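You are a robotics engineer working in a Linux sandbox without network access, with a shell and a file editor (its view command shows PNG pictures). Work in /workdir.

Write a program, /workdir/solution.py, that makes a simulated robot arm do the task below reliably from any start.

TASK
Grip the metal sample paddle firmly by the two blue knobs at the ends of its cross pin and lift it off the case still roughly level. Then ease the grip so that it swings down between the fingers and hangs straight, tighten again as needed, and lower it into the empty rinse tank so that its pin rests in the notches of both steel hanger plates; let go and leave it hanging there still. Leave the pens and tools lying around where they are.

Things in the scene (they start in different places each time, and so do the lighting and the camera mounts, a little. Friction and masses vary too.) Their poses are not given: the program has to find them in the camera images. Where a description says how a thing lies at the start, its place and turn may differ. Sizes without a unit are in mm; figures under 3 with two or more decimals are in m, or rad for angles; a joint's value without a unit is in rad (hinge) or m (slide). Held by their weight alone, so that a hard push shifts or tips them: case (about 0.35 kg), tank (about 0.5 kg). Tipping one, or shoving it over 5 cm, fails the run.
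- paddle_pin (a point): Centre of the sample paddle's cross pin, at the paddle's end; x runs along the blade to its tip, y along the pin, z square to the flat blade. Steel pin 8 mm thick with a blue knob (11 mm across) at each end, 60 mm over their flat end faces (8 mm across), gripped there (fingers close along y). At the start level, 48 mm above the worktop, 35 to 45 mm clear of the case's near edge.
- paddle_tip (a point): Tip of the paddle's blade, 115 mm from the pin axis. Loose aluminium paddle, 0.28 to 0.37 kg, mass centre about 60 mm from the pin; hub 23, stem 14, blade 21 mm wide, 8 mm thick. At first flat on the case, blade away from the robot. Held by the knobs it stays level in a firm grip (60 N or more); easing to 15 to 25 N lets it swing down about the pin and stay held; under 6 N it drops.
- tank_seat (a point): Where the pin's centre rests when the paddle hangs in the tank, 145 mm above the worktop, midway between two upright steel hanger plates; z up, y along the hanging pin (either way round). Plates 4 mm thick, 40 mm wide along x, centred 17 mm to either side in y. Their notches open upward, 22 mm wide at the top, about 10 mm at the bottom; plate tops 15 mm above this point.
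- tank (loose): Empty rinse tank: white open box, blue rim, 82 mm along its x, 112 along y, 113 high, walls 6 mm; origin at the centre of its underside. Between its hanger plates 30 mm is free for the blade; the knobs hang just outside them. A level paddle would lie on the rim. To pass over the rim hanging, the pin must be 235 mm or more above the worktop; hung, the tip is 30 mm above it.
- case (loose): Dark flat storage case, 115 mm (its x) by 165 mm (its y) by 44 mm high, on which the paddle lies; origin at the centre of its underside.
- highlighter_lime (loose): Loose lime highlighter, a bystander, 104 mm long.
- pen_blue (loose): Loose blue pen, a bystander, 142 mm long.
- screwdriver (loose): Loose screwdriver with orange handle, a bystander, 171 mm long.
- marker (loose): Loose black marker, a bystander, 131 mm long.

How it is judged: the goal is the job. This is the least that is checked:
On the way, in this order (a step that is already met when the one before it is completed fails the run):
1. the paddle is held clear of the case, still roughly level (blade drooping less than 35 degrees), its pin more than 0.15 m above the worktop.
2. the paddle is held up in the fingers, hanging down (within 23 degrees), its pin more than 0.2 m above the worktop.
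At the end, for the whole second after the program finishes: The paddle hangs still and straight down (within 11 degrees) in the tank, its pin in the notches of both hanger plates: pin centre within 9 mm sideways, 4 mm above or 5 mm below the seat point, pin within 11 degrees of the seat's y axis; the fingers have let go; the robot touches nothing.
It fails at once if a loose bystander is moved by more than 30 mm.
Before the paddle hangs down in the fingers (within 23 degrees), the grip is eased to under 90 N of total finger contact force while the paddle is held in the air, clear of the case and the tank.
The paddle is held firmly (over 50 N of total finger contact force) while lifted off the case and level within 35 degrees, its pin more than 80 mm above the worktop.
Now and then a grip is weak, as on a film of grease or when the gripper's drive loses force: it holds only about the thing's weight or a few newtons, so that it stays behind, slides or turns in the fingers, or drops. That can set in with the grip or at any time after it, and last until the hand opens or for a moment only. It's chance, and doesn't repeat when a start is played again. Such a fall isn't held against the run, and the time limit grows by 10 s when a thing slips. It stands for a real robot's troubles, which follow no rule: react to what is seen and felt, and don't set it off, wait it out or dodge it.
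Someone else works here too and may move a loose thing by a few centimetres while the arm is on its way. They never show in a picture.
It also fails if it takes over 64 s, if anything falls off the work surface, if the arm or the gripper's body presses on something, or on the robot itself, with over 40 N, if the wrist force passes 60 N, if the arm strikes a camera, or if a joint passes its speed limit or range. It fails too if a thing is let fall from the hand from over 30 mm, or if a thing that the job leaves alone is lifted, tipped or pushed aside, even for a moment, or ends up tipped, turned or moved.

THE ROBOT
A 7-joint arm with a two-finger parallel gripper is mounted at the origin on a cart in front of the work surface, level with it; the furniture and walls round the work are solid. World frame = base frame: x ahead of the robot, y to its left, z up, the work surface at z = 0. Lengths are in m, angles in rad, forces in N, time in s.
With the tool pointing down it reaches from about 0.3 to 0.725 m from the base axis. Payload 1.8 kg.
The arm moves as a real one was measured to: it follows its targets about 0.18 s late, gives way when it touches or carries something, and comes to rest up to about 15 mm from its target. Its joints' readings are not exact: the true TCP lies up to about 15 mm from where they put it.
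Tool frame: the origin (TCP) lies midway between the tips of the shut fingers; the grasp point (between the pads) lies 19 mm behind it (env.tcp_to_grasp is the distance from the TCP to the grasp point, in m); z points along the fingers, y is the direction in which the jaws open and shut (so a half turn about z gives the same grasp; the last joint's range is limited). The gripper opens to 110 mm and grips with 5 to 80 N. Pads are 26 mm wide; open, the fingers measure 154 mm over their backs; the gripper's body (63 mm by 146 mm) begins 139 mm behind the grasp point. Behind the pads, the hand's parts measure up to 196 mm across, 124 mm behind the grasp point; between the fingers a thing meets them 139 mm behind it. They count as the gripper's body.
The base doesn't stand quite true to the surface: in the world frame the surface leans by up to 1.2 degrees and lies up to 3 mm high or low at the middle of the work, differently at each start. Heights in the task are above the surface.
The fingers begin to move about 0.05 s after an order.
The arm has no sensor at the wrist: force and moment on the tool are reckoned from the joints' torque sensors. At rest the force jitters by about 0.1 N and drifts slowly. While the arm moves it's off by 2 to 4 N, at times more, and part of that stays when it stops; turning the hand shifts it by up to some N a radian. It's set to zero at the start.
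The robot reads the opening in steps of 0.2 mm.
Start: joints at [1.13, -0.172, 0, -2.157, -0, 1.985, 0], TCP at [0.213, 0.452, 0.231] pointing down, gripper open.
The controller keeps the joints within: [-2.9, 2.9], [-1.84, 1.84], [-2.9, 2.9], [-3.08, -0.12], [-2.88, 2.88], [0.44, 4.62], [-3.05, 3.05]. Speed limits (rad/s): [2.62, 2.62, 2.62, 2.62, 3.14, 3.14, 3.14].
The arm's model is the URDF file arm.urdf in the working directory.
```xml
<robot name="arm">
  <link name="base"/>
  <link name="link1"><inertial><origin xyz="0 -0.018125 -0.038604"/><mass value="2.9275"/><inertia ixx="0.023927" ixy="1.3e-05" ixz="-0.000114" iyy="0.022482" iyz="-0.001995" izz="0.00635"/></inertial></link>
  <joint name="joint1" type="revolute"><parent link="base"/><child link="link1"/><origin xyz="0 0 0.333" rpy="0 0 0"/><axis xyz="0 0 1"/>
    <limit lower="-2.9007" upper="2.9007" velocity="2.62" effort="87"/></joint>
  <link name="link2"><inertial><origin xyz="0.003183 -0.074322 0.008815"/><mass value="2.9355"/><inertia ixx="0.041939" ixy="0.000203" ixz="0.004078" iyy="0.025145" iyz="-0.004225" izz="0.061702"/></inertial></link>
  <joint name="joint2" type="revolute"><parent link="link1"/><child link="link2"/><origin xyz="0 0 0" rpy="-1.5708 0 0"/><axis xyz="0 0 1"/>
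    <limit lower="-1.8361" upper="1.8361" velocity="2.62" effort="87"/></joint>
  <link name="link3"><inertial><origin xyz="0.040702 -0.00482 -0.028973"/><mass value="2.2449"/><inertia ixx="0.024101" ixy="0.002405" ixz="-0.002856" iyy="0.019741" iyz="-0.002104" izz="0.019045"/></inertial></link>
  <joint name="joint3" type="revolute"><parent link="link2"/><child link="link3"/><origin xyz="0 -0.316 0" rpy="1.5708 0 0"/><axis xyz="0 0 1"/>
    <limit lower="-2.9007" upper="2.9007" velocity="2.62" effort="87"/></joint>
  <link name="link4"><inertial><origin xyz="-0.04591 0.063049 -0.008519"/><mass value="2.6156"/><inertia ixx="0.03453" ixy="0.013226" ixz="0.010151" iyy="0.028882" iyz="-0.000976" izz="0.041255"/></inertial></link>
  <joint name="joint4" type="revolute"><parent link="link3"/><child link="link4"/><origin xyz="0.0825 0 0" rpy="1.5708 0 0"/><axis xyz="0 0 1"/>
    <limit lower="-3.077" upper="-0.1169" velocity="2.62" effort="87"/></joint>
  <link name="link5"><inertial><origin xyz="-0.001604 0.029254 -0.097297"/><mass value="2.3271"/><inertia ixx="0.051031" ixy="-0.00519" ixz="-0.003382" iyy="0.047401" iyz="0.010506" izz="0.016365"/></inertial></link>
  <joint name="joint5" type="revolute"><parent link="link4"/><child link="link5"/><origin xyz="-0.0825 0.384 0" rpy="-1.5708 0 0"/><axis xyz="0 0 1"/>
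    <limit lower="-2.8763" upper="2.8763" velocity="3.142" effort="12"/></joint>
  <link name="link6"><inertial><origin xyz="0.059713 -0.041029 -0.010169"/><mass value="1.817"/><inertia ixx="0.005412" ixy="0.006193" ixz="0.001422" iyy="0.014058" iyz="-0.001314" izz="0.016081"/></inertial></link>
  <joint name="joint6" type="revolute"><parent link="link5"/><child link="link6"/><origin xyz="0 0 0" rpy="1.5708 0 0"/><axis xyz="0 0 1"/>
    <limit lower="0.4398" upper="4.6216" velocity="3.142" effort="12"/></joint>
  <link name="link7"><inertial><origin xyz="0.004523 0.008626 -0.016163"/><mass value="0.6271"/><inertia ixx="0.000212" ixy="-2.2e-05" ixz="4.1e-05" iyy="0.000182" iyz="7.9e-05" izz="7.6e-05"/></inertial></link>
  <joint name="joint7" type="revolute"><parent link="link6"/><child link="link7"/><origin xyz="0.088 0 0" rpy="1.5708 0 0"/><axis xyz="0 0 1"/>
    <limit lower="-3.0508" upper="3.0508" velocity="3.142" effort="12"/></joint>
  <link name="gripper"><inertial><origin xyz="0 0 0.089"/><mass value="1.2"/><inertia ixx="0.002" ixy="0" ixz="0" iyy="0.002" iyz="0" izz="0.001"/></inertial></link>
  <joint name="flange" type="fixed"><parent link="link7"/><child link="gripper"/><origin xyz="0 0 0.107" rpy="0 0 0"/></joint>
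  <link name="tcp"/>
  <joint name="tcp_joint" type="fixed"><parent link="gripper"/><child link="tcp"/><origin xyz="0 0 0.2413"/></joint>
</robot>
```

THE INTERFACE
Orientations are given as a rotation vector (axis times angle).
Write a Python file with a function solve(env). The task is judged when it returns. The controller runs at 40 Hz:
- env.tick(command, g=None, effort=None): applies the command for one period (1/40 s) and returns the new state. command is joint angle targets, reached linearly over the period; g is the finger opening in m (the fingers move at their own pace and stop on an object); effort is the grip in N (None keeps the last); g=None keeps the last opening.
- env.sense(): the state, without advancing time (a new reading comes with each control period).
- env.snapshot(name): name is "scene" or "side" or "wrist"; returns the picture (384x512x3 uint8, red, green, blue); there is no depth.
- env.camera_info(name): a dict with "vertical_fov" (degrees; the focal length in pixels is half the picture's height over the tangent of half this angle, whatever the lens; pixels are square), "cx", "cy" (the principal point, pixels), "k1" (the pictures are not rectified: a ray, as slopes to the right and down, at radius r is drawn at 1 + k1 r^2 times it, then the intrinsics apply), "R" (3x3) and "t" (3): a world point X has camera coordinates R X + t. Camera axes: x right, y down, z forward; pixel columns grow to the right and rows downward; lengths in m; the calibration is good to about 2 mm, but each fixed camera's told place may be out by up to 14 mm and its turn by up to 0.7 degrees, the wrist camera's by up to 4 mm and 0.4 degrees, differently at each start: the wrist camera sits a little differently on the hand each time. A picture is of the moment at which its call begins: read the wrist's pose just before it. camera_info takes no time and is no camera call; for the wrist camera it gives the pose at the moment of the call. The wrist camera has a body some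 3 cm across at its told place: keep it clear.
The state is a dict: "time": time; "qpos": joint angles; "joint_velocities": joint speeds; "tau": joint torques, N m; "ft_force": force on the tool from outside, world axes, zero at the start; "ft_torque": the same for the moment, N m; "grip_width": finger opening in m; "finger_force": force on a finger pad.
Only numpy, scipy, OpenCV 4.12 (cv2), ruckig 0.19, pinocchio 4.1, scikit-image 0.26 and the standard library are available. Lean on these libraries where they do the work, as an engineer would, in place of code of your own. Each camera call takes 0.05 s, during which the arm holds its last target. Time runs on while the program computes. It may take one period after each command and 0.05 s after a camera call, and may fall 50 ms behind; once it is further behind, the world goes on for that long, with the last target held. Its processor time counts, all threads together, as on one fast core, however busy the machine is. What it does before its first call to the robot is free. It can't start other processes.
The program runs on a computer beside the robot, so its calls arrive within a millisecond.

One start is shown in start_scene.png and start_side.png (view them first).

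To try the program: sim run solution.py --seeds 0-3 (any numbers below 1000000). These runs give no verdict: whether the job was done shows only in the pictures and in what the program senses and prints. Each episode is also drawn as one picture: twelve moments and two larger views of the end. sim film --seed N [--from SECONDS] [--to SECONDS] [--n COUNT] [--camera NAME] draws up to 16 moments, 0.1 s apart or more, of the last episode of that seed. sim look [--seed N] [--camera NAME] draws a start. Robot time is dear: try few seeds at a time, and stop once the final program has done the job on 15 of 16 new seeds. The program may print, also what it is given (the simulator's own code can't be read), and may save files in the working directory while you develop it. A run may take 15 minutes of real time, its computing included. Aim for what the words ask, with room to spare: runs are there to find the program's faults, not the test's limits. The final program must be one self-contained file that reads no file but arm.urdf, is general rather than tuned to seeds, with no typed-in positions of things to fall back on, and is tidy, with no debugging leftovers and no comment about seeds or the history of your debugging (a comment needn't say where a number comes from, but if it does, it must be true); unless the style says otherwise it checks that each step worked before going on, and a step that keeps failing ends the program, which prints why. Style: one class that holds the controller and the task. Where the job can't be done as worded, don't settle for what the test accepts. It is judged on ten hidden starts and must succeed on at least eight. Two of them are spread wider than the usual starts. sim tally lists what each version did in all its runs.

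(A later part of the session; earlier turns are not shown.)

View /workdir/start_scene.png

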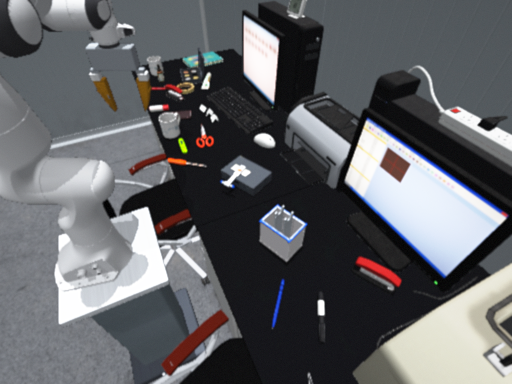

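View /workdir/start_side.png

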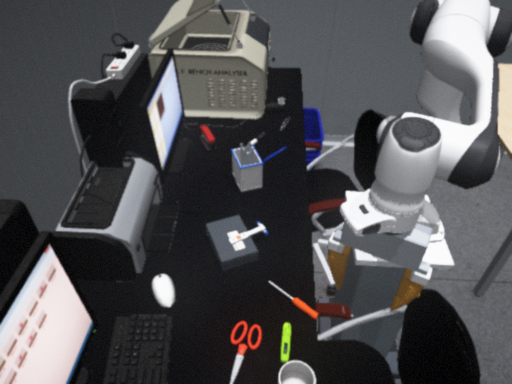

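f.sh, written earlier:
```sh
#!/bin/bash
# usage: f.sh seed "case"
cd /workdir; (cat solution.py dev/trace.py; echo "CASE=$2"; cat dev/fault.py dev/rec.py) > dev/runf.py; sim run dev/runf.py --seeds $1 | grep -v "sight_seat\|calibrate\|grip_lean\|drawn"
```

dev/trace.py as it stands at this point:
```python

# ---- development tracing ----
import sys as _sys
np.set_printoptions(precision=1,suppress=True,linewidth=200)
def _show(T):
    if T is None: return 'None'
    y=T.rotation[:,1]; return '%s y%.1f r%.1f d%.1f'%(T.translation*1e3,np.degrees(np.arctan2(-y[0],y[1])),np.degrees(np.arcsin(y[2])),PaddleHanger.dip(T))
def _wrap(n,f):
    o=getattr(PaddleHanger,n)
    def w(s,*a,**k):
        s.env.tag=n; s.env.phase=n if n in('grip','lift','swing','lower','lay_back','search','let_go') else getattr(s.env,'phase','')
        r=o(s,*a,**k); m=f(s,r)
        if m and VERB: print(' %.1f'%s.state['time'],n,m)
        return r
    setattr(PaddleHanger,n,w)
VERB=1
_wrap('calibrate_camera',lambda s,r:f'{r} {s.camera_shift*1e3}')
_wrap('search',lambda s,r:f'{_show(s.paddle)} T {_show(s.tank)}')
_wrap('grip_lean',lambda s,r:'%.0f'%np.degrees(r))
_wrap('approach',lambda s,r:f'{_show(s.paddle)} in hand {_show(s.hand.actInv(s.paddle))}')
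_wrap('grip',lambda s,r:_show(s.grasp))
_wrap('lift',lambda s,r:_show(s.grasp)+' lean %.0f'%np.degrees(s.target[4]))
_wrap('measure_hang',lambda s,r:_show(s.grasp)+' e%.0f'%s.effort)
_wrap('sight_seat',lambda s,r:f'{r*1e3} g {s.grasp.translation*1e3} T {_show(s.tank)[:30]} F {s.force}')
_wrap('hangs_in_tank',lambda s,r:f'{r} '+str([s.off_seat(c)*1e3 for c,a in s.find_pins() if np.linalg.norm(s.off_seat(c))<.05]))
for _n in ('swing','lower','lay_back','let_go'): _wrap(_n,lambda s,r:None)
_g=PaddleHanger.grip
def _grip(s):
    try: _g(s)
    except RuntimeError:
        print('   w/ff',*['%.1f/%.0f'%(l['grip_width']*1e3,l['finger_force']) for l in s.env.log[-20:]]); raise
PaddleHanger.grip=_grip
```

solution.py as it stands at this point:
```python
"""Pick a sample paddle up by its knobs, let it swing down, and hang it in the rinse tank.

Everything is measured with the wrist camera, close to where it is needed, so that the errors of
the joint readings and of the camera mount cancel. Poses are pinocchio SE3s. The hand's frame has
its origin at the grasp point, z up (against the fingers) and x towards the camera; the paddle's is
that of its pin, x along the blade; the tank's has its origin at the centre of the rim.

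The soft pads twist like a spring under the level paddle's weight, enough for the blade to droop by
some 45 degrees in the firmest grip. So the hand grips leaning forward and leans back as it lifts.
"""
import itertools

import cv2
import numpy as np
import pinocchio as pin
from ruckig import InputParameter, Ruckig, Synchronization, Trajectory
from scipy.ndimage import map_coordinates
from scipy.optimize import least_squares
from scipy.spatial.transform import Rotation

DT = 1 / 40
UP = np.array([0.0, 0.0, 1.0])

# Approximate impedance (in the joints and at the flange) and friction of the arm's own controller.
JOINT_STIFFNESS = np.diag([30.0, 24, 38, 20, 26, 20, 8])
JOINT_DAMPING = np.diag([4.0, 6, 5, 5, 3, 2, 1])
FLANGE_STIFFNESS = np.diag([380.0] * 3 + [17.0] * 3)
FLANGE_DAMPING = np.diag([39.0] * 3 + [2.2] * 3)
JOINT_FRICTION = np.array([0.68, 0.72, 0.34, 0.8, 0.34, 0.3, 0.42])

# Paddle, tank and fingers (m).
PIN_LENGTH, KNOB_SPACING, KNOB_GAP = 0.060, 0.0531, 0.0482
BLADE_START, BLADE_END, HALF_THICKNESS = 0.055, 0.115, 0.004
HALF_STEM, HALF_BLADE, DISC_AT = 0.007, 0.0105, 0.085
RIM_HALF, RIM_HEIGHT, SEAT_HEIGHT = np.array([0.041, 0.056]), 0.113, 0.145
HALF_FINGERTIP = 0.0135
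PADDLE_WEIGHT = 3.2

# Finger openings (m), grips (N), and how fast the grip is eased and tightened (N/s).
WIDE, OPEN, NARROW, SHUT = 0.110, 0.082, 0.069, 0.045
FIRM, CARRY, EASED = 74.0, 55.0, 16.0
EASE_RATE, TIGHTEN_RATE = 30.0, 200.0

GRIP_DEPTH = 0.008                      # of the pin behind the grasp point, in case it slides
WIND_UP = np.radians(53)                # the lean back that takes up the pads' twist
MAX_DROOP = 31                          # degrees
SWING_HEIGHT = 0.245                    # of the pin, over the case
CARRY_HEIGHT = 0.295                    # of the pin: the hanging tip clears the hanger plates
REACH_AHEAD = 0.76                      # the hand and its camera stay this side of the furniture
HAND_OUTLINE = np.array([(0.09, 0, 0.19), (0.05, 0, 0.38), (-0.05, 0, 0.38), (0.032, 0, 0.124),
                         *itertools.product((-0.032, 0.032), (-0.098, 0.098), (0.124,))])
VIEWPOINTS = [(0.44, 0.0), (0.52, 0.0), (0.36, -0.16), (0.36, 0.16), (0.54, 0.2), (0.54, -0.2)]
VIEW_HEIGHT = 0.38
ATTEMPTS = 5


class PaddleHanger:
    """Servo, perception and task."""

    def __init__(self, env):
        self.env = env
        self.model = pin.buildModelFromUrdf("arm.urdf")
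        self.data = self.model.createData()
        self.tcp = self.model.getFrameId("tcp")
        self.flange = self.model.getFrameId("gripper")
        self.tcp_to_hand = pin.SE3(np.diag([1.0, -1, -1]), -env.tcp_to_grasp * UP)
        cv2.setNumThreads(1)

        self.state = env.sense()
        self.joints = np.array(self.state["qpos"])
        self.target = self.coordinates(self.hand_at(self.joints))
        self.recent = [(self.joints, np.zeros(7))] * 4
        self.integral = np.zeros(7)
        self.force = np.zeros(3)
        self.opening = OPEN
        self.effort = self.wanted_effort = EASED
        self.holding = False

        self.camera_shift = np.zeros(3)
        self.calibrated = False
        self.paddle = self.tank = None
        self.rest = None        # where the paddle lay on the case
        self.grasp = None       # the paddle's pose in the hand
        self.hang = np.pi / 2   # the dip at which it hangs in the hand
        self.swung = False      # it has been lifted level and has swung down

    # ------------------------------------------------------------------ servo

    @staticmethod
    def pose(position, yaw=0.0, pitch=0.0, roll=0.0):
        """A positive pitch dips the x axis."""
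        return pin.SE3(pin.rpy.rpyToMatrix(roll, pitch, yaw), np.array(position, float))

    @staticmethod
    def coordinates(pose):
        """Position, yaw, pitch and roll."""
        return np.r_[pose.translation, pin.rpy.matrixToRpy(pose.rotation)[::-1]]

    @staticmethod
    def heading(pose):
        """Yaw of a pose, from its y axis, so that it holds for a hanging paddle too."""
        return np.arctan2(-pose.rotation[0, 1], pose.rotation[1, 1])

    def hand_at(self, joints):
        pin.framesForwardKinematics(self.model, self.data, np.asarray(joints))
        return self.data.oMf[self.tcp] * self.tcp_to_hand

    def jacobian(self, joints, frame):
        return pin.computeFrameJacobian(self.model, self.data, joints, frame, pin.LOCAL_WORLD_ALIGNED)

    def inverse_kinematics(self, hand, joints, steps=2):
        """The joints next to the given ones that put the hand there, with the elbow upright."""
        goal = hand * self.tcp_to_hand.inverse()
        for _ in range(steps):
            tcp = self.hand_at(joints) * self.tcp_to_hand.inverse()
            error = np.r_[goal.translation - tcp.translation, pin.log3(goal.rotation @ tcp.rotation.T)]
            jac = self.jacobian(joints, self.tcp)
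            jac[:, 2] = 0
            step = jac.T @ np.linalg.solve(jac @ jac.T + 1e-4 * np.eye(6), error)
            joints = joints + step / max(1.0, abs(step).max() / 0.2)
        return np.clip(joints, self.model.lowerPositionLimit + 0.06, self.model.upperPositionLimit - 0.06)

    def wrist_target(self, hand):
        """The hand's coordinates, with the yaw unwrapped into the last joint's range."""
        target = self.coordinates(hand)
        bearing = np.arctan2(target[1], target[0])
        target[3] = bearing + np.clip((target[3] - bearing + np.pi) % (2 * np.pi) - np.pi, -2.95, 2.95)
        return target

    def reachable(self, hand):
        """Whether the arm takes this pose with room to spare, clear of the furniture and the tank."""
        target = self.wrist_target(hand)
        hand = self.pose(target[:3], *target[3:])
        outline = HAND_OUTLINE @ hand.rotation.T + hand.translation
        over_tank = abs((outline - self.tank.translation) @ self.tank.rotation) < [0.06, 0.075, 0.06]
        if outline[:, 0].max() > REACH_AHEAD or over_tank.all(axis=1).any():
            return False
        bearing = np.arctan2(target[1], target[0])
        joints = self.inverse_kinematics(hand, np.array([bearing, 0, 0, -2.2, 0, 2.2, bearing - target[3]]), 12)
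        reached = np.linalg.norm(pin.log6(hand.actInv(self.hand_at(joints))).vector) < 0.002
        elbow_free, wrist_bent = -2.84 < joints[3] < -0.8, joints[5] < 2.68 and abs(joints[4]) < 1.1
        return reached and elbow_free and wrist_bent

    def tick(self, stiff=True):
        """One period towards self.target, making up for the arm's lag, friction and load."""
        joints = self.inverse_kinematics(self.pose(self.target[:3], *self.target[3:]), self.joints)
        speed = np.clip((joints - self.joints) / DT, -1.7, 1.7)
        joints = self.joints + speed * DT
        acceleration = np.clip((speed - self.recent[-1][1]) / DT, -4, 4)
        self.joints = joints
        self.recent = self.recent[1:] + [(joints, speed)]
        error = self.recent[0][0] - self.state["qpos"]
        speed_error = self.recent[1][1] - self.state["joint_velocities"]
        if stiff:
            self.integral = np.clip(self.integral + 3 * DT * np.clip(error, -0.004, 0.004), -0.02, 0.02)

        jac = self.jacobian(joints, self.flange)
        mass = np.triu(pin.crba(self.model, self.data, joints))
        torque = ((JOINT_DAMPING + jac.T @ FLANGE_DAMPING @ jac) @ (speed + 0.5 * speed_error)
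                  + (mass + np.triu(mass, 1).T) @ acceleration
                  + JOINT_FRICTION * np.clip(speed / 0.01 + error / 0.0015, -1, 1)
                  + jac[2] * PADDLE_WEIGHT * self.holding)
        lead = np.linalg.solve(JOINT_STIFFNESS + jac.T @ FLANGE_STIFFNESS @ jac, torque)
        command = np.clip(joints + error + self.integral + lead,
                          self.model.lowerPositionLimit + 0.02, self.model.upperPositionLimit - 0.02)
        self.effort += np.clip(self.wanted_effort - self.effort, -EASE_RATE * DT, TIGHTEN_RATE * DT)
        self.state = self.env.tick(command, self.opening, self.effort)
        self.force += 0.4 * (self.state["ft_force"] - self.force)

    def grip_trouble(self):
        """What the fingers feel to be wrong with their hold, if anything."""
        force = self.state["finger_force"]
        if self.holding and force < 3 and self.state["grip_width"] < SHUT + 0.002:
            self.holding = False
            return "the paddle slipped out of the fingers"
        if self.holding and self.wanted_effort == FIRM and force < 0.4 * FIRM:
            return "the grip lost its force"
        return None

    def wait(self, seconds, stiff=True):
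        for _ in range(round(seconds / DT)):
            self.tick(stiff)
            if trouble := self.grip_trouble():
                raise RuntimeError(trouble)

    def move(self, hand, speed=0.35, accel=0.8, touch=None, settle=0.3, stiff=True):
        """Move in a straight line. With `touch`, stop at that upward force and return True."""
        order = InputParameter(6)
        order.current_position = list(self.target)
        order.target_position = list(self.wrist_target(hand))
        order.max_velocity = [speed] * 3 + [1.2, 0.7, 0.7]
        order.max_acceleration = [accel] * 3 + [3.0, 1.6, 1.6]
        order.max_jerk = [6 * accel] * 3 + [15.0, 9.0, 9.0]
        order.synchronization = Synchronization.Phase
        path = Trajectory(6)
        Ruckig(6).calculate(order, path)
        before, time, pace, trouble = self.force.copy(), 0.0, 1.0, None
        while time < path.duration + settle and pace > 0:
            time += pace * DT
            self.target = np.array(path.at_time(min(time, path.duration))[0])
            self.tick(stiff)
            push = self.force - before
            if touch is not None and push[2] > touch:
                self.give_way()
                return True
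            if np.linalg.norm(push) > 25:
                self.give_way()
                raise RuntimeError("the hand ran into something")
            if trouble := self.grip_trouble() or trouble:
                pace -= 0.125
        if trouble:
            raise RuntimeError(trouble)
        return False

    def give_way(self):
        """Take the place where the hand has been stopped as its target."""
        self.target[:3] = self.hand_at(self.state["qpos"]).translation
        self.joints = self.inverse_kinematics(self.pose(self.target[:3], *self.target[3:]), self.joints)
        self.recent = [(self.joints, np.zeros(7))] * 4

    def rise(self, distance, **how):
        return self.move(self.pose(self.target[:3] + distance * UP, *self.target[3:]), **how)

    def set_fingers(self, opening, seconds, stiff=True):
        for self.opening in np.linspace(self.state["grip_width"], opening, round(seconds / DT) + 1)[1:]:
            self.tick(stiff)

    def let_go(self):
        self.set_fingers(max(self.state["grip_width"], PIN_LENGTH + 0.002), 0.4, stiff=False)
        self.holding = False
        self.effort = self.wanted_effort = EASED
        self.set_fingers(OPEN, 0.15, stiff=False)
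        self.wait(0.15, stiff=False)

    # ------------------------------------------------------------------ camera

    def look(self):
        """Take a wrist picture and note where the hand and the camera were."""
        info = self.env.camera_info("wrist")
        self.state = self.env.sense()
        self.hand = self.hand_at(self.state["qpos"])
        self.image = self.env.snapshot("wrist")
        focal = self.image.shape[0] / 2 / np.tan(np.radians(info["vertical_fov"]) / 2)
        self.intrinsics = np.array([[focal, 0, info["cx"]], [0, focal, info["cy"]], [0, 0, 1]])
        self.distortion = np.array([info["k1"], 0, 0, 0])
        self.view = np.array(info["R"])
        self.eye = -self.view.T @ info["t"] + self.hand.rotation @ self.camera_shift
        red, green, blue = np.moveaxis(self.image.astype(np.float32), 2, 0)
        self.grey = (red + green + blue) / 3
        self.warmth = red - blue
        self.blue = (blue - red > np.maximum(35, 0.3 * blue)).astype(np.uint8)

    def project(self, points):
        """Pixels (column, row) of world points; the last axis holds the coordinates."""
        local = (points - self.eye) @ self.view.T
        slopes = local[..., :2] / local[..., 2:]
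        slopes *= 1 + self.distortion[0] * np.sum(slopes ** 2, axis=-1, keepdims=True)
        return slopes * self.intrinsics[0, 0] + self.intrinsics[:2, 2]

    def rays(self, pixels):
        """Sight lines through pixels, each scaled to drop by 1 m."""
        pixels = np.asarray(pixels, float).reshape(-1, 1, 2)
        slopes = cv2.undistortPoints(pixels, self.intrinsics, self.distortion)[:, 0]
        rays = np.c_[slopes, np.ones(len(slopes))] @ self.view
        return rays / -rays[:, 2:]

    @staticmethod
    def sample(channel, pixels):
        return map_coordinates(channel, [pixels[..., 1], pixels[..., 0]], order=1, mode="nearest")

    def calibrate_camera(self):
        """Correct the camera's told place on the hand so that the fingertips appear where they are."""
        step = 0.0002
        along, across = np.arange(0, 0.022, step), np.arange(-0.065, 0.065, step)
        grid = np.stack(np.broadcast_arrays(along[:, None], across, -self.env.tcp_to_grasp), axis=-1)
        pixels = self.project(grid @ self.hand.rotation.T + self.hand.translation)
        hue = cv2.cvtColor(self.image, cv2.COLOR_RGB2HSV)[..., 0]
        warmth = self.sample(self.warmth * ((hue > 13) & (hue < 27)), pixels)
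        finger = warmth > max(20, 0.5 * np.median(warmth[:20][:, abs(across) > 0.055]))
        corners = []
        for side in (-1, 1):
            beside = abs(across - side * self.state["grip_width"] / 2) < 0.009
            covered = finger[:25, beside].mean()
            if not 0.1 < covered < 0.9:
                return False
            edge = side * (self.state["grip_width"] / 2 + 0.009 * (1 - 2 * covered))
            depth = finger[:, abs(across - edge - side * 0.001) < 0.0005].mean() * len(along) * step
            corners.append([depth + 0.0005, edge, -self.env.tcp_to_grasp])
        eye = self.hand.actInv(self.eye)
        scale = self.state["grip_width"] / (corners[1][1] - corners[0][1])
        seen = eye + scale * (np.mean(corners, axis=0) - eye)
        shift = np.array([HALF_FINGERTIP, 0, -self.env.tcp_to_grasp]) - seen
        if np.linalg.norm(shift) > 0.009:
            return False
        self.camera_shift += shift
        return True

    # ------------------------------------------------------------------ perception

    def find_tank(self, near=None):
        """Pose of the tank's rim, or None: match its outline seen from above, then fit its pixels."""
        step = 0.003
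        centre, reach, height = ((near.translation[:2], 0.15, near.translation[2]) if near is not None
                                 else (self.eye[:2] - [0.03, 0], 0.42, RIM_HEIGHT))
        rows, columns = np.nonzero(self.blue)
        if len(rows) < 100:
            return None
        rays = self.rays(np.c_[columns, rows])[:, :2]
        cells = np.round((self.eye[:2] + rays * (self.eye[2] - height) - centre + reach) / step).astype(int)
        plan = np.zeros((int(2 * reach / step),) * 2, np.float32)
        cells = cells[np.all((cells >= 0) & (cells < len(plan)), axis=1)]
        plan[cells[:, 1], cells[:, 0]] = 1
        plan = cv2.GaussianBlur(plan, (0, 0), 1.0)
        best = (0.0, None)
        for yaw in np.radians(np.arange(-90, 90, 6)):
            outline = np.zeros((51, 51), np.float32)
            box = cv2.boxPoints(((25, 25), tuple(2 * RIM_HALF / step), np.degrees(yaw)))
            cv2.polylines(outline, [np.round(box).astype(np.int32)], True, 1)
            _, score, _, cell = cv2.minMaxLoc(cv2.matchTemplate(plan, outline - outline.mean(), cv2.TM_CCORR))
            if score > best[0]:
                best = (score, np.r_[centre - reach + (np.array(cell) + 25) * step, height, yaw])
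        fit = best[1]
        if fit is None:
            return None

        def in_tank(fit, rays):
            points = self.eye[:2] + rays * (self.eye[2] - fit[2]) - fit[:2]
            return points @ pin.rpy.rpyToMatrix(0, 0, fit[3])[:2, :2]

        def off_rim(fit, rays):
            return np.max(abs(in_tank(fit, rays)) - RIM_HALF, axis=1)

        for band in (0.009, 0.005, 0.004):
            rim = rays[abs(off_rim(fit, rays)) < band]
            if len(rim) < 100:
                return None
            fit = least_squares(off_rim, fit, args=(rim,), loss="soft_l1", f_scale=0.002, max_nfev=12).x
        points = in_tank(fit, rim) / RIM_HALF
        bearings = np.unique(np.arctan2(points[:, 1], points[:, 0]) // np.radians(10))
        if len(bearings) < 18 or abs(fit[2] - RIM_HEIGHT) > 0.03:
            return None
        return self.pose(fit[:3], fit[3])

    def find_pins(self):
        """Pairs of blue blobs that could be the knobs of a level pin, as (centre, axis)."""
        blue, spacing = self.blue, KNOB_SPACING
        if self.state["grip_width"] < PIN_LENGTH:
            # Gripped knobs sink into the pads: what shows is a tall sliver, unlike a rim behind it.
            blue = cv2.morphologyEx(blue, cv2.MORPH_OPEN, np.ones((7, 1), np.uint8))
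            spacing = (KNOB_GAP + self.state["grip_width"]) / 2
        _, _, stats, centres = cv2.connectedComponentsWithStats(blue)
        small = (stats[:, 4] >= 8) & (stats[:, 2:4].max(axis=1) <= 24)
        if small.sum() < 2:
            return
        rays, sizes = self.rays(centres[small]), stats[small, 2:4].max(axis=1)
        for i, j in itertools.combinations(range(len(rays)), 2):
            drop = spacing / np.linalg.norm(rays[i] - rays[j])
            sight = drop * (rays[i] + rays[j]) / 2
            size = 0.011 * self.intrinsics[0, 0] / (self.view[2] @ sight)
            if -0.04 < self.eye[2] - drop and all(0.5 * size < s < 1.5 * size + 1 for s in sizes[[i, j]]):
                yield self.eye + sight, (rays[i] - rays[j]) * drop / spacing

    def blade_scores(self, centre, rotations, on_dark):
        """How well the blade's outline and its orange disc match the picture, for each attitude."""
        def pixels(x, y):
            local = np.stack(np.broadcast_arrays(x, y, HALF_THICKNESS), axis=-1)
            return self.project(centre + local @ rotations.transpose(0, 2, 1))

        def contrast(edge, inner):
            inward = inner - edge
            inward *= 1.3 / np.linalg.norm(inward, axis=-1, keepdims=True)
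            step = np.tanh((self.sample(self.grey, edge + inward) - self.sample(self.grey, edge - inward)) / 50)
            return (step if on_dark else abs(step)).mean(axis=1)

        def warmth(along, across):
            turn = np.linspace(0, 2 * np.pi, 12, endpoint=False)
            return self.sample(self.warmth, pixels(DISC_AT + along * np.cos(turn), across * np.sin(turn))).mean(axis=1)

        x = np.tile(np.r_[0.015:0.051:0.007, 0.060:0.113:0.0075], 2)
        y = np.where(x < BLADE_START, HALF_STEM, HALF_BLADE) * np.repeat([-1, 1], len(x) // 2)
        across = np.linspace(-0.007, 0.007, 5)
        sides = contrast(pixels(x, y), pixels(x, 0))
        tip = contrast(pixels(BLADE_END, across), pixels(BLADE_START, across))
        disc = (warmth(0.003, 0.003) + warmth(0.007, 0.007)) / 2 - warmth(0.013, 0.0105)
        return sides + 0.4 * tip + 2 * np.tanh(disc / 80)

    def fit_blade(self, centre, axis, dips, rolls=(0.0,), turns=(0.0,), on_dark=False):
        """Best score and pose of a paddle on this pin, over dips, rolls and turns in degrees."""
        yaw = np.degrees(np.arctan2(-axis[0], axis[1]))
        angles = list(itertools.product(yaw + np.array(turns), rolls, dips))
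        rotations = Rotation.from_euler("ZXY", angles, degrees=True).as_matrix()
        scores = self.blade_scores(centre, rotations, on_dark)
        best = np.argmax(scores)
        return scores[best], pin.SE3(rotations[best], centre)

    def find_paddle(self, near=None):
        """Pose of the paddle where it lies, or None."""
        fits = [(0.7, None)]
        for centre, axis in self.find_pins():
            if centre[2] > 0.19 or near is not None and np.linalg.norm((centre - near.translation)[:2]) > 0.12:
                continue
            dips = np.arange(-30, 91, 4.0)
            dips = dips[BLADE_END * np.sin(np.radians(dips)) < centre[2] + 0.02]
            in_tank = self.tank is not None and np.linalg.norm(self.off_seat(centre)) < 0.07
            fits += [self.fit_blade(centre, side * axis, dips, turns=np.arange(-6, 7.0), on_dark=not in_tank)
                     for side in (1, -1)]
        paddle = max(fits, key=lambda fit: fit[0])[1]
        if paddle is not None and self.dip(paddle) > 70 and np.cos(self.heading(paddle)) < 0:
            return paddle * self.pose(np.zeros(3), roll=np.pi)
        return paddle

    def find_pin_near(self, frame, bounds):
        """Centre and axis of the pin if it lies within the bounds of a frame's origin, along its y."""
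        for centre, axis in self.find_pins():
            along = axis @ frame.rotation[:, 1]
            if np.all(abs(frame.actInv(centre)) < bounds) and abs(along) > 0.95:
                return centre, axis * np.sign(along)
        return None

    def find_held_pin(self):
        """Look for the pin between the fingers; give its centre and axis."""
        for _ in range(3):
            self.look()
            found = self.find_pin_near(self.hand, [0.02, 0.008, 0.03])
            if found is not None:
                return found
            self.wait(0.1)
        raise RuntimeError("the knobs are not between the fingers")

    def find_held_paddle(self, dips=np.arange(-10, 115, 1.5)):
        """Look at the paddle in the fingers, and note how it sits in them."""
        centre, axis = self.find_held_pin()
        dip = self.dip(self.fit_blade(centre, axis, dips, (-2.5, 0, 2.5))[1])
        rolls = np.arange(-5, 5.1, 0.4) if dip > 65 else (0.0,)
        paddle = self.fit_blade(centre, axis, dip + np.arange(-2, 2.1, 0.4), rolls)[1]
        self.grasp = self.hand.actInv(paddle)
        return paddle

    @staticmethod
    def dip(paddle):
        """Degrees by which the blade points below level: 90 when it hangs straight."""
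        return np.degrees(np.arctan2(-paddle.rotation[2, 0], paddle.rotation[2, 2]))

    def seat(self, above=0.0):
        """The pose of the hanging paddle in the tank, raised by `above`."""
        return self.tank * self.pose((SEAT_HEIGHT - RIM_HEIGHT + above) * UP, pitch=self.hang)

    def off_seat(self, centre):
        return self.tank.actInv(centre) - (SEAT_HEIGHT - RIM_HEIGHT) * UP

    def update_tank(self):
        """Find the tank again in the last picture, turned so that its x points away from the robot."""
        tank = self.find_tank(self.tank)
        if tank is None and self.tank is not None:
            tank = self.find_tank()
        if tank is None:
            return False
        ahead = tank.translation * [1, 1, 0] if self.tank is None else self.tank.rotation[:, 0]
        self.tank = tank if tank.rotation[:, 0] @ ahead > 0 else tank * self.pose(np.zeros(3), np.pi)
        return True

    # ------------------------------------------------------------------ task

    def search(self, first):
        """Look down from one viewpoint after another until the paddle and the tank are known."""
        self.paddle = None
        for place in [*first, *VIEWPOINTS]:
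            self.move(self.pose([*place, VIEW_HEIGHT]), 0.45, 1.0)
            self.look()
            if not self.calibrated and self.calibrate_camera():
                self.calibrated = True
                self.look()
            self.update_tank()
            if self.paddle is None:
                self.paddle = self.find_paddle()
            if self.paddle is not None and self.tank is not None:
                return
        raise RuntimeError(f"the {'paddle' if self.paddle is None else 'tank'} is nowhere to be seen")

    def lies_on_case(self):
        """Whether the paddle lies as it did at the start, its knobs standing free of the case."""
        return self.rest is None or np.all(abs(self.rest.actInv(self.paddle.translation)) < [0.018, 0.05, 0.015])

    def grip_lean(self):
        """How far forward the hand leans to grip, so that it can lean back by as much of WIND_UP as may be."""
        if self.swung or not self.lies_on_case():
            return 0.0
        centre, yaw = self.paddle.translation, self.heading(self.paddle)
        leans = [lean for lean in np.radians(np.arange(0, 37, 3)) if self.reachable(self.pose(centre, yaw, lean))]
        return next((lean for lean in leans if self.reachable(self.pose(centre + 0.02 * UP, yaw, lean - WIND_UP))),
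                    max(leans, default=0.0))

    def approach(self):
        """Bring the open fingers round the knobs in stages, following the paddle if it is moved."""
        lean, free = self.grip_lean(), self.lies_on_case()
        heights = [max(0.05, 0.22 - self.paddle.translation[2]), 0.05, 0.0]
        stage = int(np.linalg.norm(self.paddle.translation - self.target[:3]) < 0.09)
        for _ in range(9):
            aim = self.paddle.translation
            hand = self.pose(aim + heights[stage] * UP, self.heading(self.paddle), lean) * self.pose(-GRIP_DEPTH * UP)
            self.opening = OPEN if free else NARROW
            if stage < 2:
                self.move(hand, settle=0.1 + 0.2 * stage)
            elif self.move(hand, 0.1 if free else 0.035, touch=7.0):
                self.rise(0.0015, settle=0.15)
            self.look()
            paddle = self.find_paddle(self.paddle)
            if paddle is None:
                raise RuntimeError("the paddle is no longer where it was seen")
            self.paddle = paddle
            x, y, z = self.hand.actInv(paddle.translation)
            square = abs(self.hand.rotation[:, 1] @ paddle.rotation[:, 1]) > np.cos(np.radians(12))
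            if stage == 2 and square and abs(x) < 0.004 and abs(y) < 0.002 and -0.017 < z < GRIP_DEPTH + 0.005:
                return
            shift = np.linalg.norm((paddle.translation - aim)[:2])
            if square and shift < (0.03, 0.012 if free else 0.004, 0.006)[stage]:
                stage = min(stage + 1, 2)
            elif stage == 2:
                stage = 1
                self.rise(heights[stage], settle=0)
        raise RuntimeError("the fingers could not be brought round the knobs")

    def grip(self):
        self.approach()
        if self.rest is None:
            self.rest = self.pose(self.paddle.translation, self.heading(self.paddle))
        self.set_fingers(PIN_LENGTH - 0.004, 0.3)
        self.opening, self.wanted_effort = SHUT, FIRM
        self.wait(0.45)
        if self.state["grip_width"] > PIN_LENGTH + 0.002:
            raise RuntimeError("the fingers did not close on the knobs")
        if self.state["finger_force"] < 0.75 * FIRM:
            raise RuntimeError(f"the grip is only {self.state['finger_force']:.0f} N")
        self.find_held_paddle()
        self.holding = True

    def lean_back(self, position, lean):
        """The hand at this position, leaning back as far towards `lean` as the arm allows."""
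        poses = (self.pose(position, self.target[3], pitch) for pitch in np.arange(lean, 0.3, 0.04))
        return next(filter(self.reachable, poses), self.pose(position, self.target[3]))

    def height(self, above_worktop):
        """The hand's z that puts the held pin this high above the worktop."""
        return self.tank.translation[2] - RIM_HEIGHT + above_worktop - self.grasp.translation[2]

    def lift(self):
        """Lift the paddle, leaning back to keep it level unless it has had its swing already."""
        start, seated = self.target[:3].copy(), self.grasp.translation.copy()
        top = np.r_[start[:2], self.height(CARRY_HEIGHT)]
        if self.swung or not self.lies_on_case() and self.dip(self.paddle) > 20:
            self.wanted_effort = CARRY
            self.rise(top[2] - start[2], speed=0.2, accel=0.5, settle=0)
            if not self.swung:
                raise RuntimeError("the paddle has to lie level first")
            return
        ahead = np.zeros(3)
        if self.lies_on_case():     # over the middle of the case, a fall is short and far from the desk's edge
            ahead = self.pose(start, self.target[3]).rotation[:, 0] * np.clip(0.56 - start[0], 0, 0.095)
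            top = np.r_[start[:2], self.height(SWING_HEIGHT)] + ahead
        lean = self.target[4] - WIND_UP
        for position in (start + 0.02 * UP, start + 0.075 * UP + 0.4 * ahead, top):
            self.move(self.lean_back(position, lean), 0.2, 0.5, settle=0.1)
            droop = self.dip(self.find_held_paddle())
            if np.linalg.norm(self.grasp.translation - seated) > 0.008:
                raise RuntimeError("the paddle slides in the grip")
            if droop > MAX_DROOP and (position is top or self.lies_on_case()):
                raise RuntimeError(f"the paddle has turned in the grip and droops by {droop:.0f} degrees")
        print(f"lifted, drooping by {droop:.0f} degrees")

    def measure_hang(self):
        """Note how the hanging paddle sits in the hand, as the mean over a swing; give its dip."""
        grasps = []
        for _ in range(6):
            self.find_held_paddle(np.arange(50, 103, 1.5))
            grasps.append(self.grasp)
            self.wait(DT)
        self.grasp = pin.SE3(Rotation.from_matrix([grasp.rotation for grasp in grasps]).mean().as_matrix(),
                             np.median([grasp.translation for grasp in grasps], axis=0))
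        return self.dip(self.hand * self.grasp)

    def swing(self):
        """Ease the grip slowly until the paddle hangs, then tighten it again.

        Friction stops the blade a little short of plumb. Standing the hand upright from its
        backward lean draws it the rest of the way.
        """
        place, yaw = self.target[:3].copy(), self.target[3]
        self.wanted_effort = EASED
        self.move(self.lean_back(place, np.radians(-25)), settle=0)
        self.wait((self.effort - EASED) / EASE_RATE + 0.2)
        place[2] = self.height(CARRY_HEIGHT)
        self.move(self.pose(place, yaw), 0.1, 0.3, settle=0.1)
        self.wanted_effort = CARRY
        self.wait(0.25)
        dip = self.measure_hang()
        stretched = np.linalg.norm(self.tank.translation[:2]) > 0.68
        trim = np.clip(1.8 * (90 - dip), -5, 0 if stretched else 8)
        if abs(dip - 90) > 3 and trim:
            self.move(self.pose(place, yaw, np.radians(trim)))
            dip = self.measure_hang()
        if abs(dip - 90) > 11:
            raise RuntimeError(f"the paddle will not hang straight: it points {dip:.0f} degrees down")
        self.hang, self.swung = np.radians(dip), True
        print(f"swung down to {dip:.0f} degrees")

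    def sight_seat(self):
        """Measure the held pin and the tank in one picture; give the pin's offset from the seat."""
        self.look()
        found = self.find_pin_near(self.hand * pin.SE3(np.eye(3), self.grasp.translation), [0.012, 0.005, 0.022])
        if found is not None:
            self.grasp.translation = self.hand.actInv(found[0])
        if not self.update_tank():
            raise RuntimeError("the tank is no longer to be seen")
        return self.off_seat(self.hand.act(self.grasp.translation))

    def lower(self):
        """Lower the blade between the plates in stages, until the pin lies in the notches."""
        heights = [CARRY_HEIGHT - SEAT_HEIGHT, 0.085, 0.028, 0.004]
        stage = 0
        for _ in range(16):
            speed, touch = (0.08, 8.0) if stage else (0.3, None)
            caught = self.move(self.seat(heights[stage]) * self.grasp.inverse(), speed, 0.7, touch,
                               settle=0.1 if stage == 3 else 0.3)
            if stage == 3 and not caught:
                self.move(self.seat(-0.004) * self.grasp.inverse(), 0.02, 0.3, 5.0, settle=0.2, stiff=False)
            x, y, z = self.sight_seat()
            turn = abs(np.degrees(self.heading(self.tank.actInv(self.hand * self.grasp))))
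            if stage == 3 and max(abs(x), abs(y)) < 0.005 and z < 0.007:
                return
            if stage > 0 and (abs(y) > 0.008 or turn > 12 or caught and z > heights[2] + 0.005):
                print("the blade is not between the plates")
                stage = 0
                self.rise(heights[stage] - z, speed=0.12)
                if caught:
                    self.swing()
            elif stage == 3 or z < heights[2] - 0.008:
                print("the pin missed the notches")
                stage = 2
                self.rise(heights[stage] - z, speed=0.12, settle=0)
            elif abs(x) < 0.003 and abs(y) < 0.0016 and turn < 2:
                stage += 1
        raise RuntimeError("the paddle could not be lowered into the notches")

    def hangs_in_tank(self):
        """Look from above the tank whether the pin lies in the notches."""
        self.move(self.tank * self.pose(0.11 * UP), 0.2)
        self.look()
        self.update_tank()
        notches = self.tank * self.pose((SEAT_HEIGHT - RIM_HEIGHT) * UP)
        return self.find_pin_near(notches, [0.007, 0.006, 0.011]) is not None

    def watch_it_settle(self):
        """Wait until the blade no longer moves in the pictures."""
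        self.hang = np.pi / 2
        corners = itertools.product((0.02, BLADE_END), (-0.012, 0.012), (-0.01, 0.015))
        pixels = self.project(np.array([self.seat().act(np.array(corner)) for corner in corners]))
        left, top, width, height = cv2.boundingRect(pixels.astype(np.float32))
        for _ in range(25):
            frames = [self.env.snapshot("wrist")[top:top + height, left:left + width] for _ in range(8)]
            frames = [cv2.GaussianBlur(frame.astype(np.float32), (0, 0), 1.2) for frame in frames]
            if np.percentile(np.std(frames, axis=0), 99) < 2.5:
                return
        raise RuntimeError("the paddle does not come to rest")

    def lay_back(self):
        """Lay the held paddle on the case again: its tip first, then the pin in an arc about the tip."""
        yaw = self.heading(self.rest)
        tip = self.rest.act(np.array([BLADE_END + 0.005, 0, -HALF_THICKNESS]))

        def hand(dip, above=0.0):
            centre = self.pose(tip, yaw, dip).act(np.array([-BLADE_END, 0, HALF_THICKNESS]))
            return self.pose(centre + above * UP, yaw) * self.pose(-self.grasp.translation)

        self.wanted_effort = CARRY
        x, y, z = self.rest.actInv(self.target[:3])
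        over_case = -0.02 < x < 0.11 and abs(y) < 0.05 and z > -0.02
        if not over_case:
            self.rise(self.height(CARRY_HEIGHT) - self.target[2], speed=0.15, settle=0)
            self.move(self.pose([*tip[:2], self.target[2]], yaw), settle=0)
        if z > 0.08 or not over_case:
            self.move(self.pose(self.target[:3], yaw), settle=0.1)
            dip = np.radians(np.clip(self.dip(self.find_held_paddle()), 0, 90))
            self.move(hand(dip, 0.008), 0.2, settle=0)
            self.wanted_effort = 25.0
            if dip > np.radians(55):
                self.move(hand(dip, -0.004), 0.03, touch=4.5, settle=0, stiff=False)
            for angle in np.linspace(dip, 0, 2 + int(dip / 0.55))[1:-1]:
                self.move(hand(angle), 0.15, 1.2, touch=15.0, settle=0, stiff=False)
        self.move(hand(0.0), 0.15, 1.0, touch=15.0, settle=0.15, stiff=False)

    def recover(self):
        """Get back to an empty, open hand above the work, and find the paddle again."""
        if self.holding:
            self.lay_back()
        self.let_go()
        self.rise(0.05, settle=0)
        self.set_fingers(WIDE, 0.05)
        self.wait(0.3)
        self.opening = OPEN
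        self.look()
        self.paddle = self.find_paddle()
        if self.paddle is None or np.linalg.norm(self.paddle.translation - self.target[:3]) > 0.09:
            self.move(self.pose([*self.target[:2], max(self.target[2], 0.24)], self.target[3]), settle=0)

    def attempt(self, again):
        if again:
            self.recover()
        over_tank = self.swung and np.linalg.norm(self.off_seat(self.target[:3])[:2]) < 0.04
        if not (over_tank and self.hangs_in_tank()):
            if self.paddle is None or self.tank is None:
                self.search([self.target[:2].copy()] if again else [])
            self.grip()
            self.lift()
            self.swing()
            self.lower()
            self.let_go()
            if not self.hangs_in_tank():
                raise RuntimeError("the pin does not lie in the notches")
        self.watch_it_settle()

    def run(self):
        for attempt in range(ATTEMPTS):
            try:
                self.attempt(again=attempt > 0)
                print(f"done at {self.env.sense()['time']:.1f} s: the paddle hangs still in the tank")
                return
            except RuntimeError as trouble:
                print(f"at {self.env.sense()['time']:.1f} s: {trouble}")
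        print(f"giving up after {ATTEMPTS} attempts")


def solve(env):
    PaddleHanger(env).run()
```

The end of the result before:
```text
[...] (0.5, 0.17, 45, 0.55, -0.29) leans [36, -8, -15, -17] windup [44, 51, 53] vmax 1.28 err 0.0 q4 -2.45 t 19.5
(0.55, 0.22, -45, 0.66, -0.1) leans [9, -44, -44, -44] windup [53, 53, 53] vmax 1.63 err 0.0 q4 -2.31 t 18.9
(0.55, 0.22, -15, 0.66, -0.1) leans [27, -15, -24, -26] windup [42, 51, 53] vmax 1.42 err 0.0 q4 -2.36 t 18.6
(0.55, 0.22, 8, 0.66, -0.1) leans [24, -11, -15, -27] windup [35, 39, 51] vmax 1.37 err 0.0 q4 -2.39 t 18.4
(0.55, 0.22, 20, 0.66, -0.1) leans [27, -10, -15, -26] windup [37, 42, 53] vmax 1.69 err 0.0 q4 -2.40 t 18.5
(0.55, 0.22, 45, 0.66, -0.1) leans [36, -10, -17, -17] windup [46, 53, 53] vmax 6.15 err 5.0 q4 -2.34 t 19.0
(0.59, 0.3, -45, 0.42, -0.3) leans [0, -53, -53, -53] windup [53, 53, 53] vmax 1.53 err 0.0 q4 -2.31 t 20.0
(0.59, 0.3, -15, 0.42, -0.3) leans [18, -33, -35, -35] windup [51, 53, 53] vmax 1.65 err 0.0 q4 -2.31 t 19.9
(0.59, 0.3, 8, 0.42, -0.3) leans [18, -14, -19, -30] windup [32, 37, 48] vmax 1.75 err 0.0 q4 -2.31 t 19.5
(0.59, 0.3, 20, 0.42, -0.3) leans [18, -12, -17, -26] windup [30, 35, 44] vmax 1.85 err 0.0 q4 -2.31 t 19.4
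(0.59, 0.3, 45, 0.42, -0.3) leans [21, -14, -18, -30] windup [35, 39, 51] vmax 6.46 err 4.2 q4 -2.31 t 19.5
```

```bash
cd /workdir; python3 - <<'E'
exec(open('dev/ed.py').read())
rep('''        leans = [lean for lean in np.radians(np.arange(0, 37, 3)) if self.reachable(self.pose(centre, yaw, lean))]
        return next((lean for lean in leans if self.reachable(self.pose(centre + 0.02 * UP, yaw, lean - WIND_UP))),
                    max(leans, default=0.0))
''','''        leans = [lean for lean in np.radians(np.arange(0, 37, 3))
                 if all(self.reachable(self.pose(centre + above * UP, yaw, lean)) for above in (0.0, 0.05))]
        enough = (lean for lean in leans
                  if lean > 0.4 * WIND_UP and self.reachable(self.pose(centre + 0.02 * UP, yaw, lean - WIND_UP)))
        return next(enough, max(leans, default=0.0))
''')
rep('''            hand = self.pose(aim + heights[stage] * UP, self.heading(self.paddle), lean) * self.pose(-GRIP_DEPTH * UP)
''','''            hand = self.pose(aim + heights[stage] * UP, self.heading(self.paddle), lean if stage else lean / 3)
            hand = hand * self.pose(-GRIP_DEPTH * UP)
''')
rep("lean = self.target[4] - WIND_UP\n","lean = max(self.target[4] - WIND_UP, np.radians(-42))\n")
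rep("droop > MAX_DROOP and (position is top or self.lies_on_case())","droop > MAX_DROOP + (0 if position is top else 4 if self.lies_on_case() else 15)")
rep("MAX_DROOP = 31 ","MAX_DROOP = 30 ")
save()
E
OMP_NUM_THREADS=1 python3 dev/dry.py | awk '{print}' | tail -17; python3 - <<'E'
s=open('/workdir/dev/trace.py').read()
s=s.replace("for _n in (","_wrap('find_held_paddle',lambda s,r:('droop %.1f lean %.0f'%(s.dip(r),np.degrees(s.target[4]))) if s.env.phase in('lift','lay_back') else None)\nfor _n in (")
s=s.replace("s.env.phase=n if n in('grip','lift','swing','lower','lay_back','search','let_go')","s.env.phase=n if n in('grip','lift','swing','lower','lay_back','search','let_go')")
open('/workdir/dev/trace.py','w').write(s)
E
dev/f.sh 8 "('lift',1.5,5,99)"; dev/f.sh 10 "('swing',2.5,0,.3)"; dev/f.sh 11 "('lower',1.0,0,.3)"
```

```text
(0.44, 0.12, 20, 0.6, -0.12) leans [36, -6, -12, -17] windup [42, 48, 53] vmax 1.28 err 0.0 q4 -2.65 t 18.5
(0.44, 0.12, 45, 0.6, -0.12) leans [36, -8, -15, -17] windup [44, 51, 53] vmax 1.28 err 0.0 q4 -2.67 t 18.8
(0.5, 0.17, -45, 0.55, -0.29) leans [24, -29, -29, -29] windup [53, 53, 53] vmax 1.55 err 0.0 q4 -2.41 t 19.3
(0.5, 0.17, -15, 0.55, -0.29) leans [36, -10, -17, -17] windup [46, 53, 53] vmax 1.28 err 0.0 q4 -2.47 t 19.2
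(0.5, 0.17, 8, 0.55, -0.29) leans [33, -6, -13, -20] windup [39, 46, 53] vmax 1.28 err 0.0 q4 -2.44 t 19.1
(0.5, 0.17, 20, 0.55, -0.29) leans [36, -8, -12, -17] windup [44, 48, 53] vmax 1.28 err 0.0 q4 -2.46 t 19.3
(0.5, 0.17, 45, 0.55, -0.29) leans [36, -8, -15, -17] windup [44, 51, 53] vmax 1.28 err 0.0 q4 -2.45 t 19.5
(0.55, 0.22, -45, 0.66, -0.1) leans [24, -29, -29, -29] windup [53, 53, 53] vmax 1.65 err 0.0 q4 -2.31 t 18.9
(0.55, 0.22, -15, 0.66, -0.1) leans [27, -15, -24, -26] windup [42, 51, 53] vmax 1.28 err 0.0 q4 -2.36 t 18.7
(0.55, 0.22, 8, 0.66, -0.1) leans [24, -11, -15, -27] windup [35, 39, 51] vmax 1.28 err 0.0 q4 -2.39 t 18.5
(0.55, 0.22, 20, 0.66, -0.1) leans [27, -10, -15, -26] windup [37, 42, 53] vmax 1.28 err 0.0 q4 -2.40 t 18.6
(0.55, 0.22, 45, 0.66, -0.1) leans [36, -10, -17, -17] windup [46, 53, 53] vmax 1.34 err 0.0 q4 -2.34 t 19.0
(0.59, 0.3, -45, 0.42, -0.3) leans [24, -29, -29, -29] windup [53, 53, 53] vmax 1.43 err 0.0 q4 -2.31 t 20.1
(0.59, 0.3, -15, 0.42, -0.3) leans [18, -33, -35, -35] windup [51, 53, 53] vmax 1.65 err 0.0 q4 -2.31 t 19.9
(0.59, 0.3, 8, 0.42, -0.3) leans [18, -14, -19, -30] windup [32, 37, 48] vmax 1.28 err 0.0 q4 -2.31 t 19.5
(0.59, 0.3, 20, 0.42, -0.3) leans [18, -12, -17, -26] windup [30, 35, 44] vmax 1.34 err 0.0 q4 -2.31 t 19.4
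(0.59, 0.3, 45, 0.42, -0.3) leans [21, -14, -18, -30] windup [35, 39, 51] vmax 1.33 err 0.0 q4 -2.31 t 19.6
seed 8: ran (27.02 s, 0.39 s of it while the program computed)
  peaks (forces smoothed over 0.04 s; joint_speed as a share of its limit): {'wrist_N': 4.16, 'joint_speed': 0.49}
  printed:
     2.0 search [502.  164.6  56.1] y10.7 r0.0 d2.0 T [ 546.8 -292.8  121.6] y-6.4 r0.0 d0.0
     5.9 approach [498.  170.5  48.3] y10.4 r0.0 d-2.0 in hand [-0.6  0.3  8.1] y0.2 r-0.1 d-34.9
     6.7 grip [-1.7  0.5  5. ] y-0.3 r0.2 d-32.0
     FAULT at 8.2 ('lift', 1.5, 5, 99)
    at 8.4 s: the grip lost its force
     14.1 approach [500.3 167.   48. ] y10.3 r-0.0 d-2.0 in hand [-0.5 -0.3  7.8] y-0.2 r0.1 d-35.0
     14.8 grip [-1.6  0.5  5.8] y-0.9 r0.5 d-32.4
     16.6 find_held_paddle droop 5.7 lean -6
     17.6 find_held_paddle droop 5.0 lean -13
     19.0 find_held_paddle droop -2.1 lean -20
    lifted, drooping by -2 degrees
     19.0 lift [-1.6  0.6  6.1] y-0.7 r-0.3 d17.8 lean -20
    at 23.5 s: the knobs are not between the fingers
    at 24.2 s: the knobs are not between the fingers
    at 24.8 s: the knobs are not between the fingers
    at 25.3 s: the knobs are not between the fingers
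    giving up after 5 attempts
    saved data/r_20194_517.pkl
1 run
seed 10: ran (41.63 s, 0.53 s of it while the program computed)
  peaks (forces smoothed over 0.04 s; joint_speed as a share of its limit): {'wrist_N': 9.82, 'joint_speed': 0.5}
  printed:
     2.0 search [451.5 257.5  60.7] y-12.1 r0.0 d-2.0 T [ 527.8 -171.4  118.2] y15.6 r0.0 d-0.0
     6.2 approach [447.4 262.5  52.6] y-11.1 r-0.0 d2.0 in hand [-0.9 -0.2  7.1] y-0.7 r0.5 d-33.9
     7.0 grip [-1.8  0.4  4.9] y0.3 r-0.3 d-35.1
     9.0 find_held_paddle droop 6.5 lean -12
     10.0 find_held_paddle droop 2.0 lean -17
     11.3 find_held_paddle droop 6.9 lean -17
    lifted, drooping by 7 degrees
     11.3 lift [-2.   0.4  4.9] y-0.2 r0.2 d24.0 lean -17
     FAULT at 13.9 ('swing', 2.5, 0, 0.3)
    at 14.6 s: the paddle slipped out of the fingers
     20.9 approach [415.4 270.5  18.5] y-10.9 r0.0 d-26.0 in hand [ -1.2   0.2 -10.3] y0.1 r0.0 d-26.0
     21.7 grip [ -2.2   0.1 -13. ] y0.1 r0.0 d30.5
     22.8 find_held_paddle droop -12.0 lean -10
     24.1 find_held_paddle droop -1.0 lean -33
     25.9 find_held_paddle droop -12.0 lean -42
    lifted, drooping by -12 degrees
     25.9 lift [ -1.6   0.2 -11.2] y0.0 r0.2 d30.0 lean -42
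     30.1 measure_hang [ -2.4   0.1 -13.5] y0.1 r-0.1 d88.4 e55
    swung down to 88 degrees
     32.5 sight_seat [  3.9   2.9 154.2] g [ -1.8   0.2 -11.7] T [ 524.7 -174.4  115.8] y15.7 r F [-1.2  1.  -4.4]
     33.1 sight_seat [  1.    0.1 151.3] g [ -1.8   0.2 -11.7] T [ 524.4 -174.5  114.5] y15.9 r F [-1.1  0.  -2.6]
     34.6 sight_seat [-0.1 -0.8 83.5] g [ -2.    0.4 -12.7] T [ 524.3 -173.6  114.7] y15.3 r F [ 0.  -1.5 -2.6]
     36.0 sight_seat [-1.  -0.9 26.7] g [ -2.4   0.5 -13.5] T [ 524.5 -173.1  114.8] y15.2 r F [ 1.2  0.7 -2.4]
     37.5 sight_seat [-0.3 -0.3 -2.7] g [ -2.4   0.5 -13.5] T [ 524.5 -172.9  115.5] y15.7 r F [-2.2  1.9  2.2]
     39.4 hangs_in_tank True [array([ 0.5, -0.5, -1. ])]
    done at 39.8 s: the paddle hangs still in the tank
    saved data/r_20231_517.pkl
1 run
seed 11: ran (25.61 s, 0.26 s of it while the program computed)
  peaks (forces smoothed over 0.04 s; joint_speed as a share of its limit): {'wrist_N': 2.49, 'joint_speed': 0.49}
  printed:
     2.0 search [458.8 240.6  38.7] y-4.0 r0.0 d2.0 T [ 670.  -205.6  122. ] y-17.2 r0.0 d0.0
     6.2 approach [454.8 243.1  43. ] y-4.3 r0.0 d2.0 in hand [-1.   0.5  7.3] y0.1 r-0.1 d-33.9
       w/ff 65.6/0 63.4/0 61.3/0 59.1/1 55.4/33 54.5/36 54.1/41 53.6/46 53.0/51 52.5/56 52.1/61 49.3/25 47.7/28 46.9/31 46.4/32 46.2/33 46.0/33 46.0/33 45.8/33 45.8/33
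    at 7.0 s: the grip is only 33 N
     10.3 approach [454.7 242.7  43. ] y-3.9 r0.0 d2.0 in hand [-0.6  0.4  7.2] y0.5 r-0.3 d-33.9
       w/ff 65.6/0 63.4/0 61.3/0 59.1/1 54.9/12 51.0/22 48.8/26 47.5/29 46.9/31 46.4/32 46.2/33 46.0/33 46.0/33 45.8/33 45.8/34 45.8/34 45.8/34 45.8/34 45.8/34 45.8/34
    at 11.2 s: the grip is only 34 N
     14.7 approach [454.6 242.5  42.9] y-3.5 r-0.0 d2.0 in hand [-0.8  0.4  6.5] y0.7 r-0.5 d-34.0
       w/ff 65.6/0 63.4/0 61.3/0 59.1/1 54.9/12 51.0/22 48.8/26 47.5/29 46.9/31 46.4/32 46.2/33 46.0/33 46.0/33 45.8/33 45.8/34 45.8/34 45.8/34 45.8/34 45.8/34 45.8/34
    at 15.4 s: the grip is only 34 N
     18.9 approach [454.6 242.1  43. ] y-3.4 r0.0 d2.0 in hand [-0.6  0.4  7. ] y0.5 r-0.3 d-34.0
       w/ff 65.6/0 63.4/0 61.3/0 59.1/1 54.9/12 51.0/22 48.8/26 47.5/29 46.9/31 46.4/32 46.2/33 46.0/33 46.0/33 45.8/33 45.8/34 45.8/34 45.8/34 45.8/34 45.8/34 45.8/34
    at 19.7 s: the grip is only 34 N
     23.2 approach [454.6 241.7  42.9] y-3.4 r0.0 d2.0 in hand [-1.2  1.9  8. ] y0.5 r0.0 d-33.9
       w/ff 65.6/0 63.4/0 61.3/0 59.1/1 54.9/12 51.0/22 48.8/26 47.5/29 46.9/31 46.4/32 46.2/33 46.0/33 46.0/33 45.8/33 45.8/33 45.8/34 45.8/34 45.8/34 45.8/34 45.8/34
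    at 24.1 s: the grip is only 34 N
    giving up after 5 attempts
    saved data/r_20277_517.pkl
1 run
```

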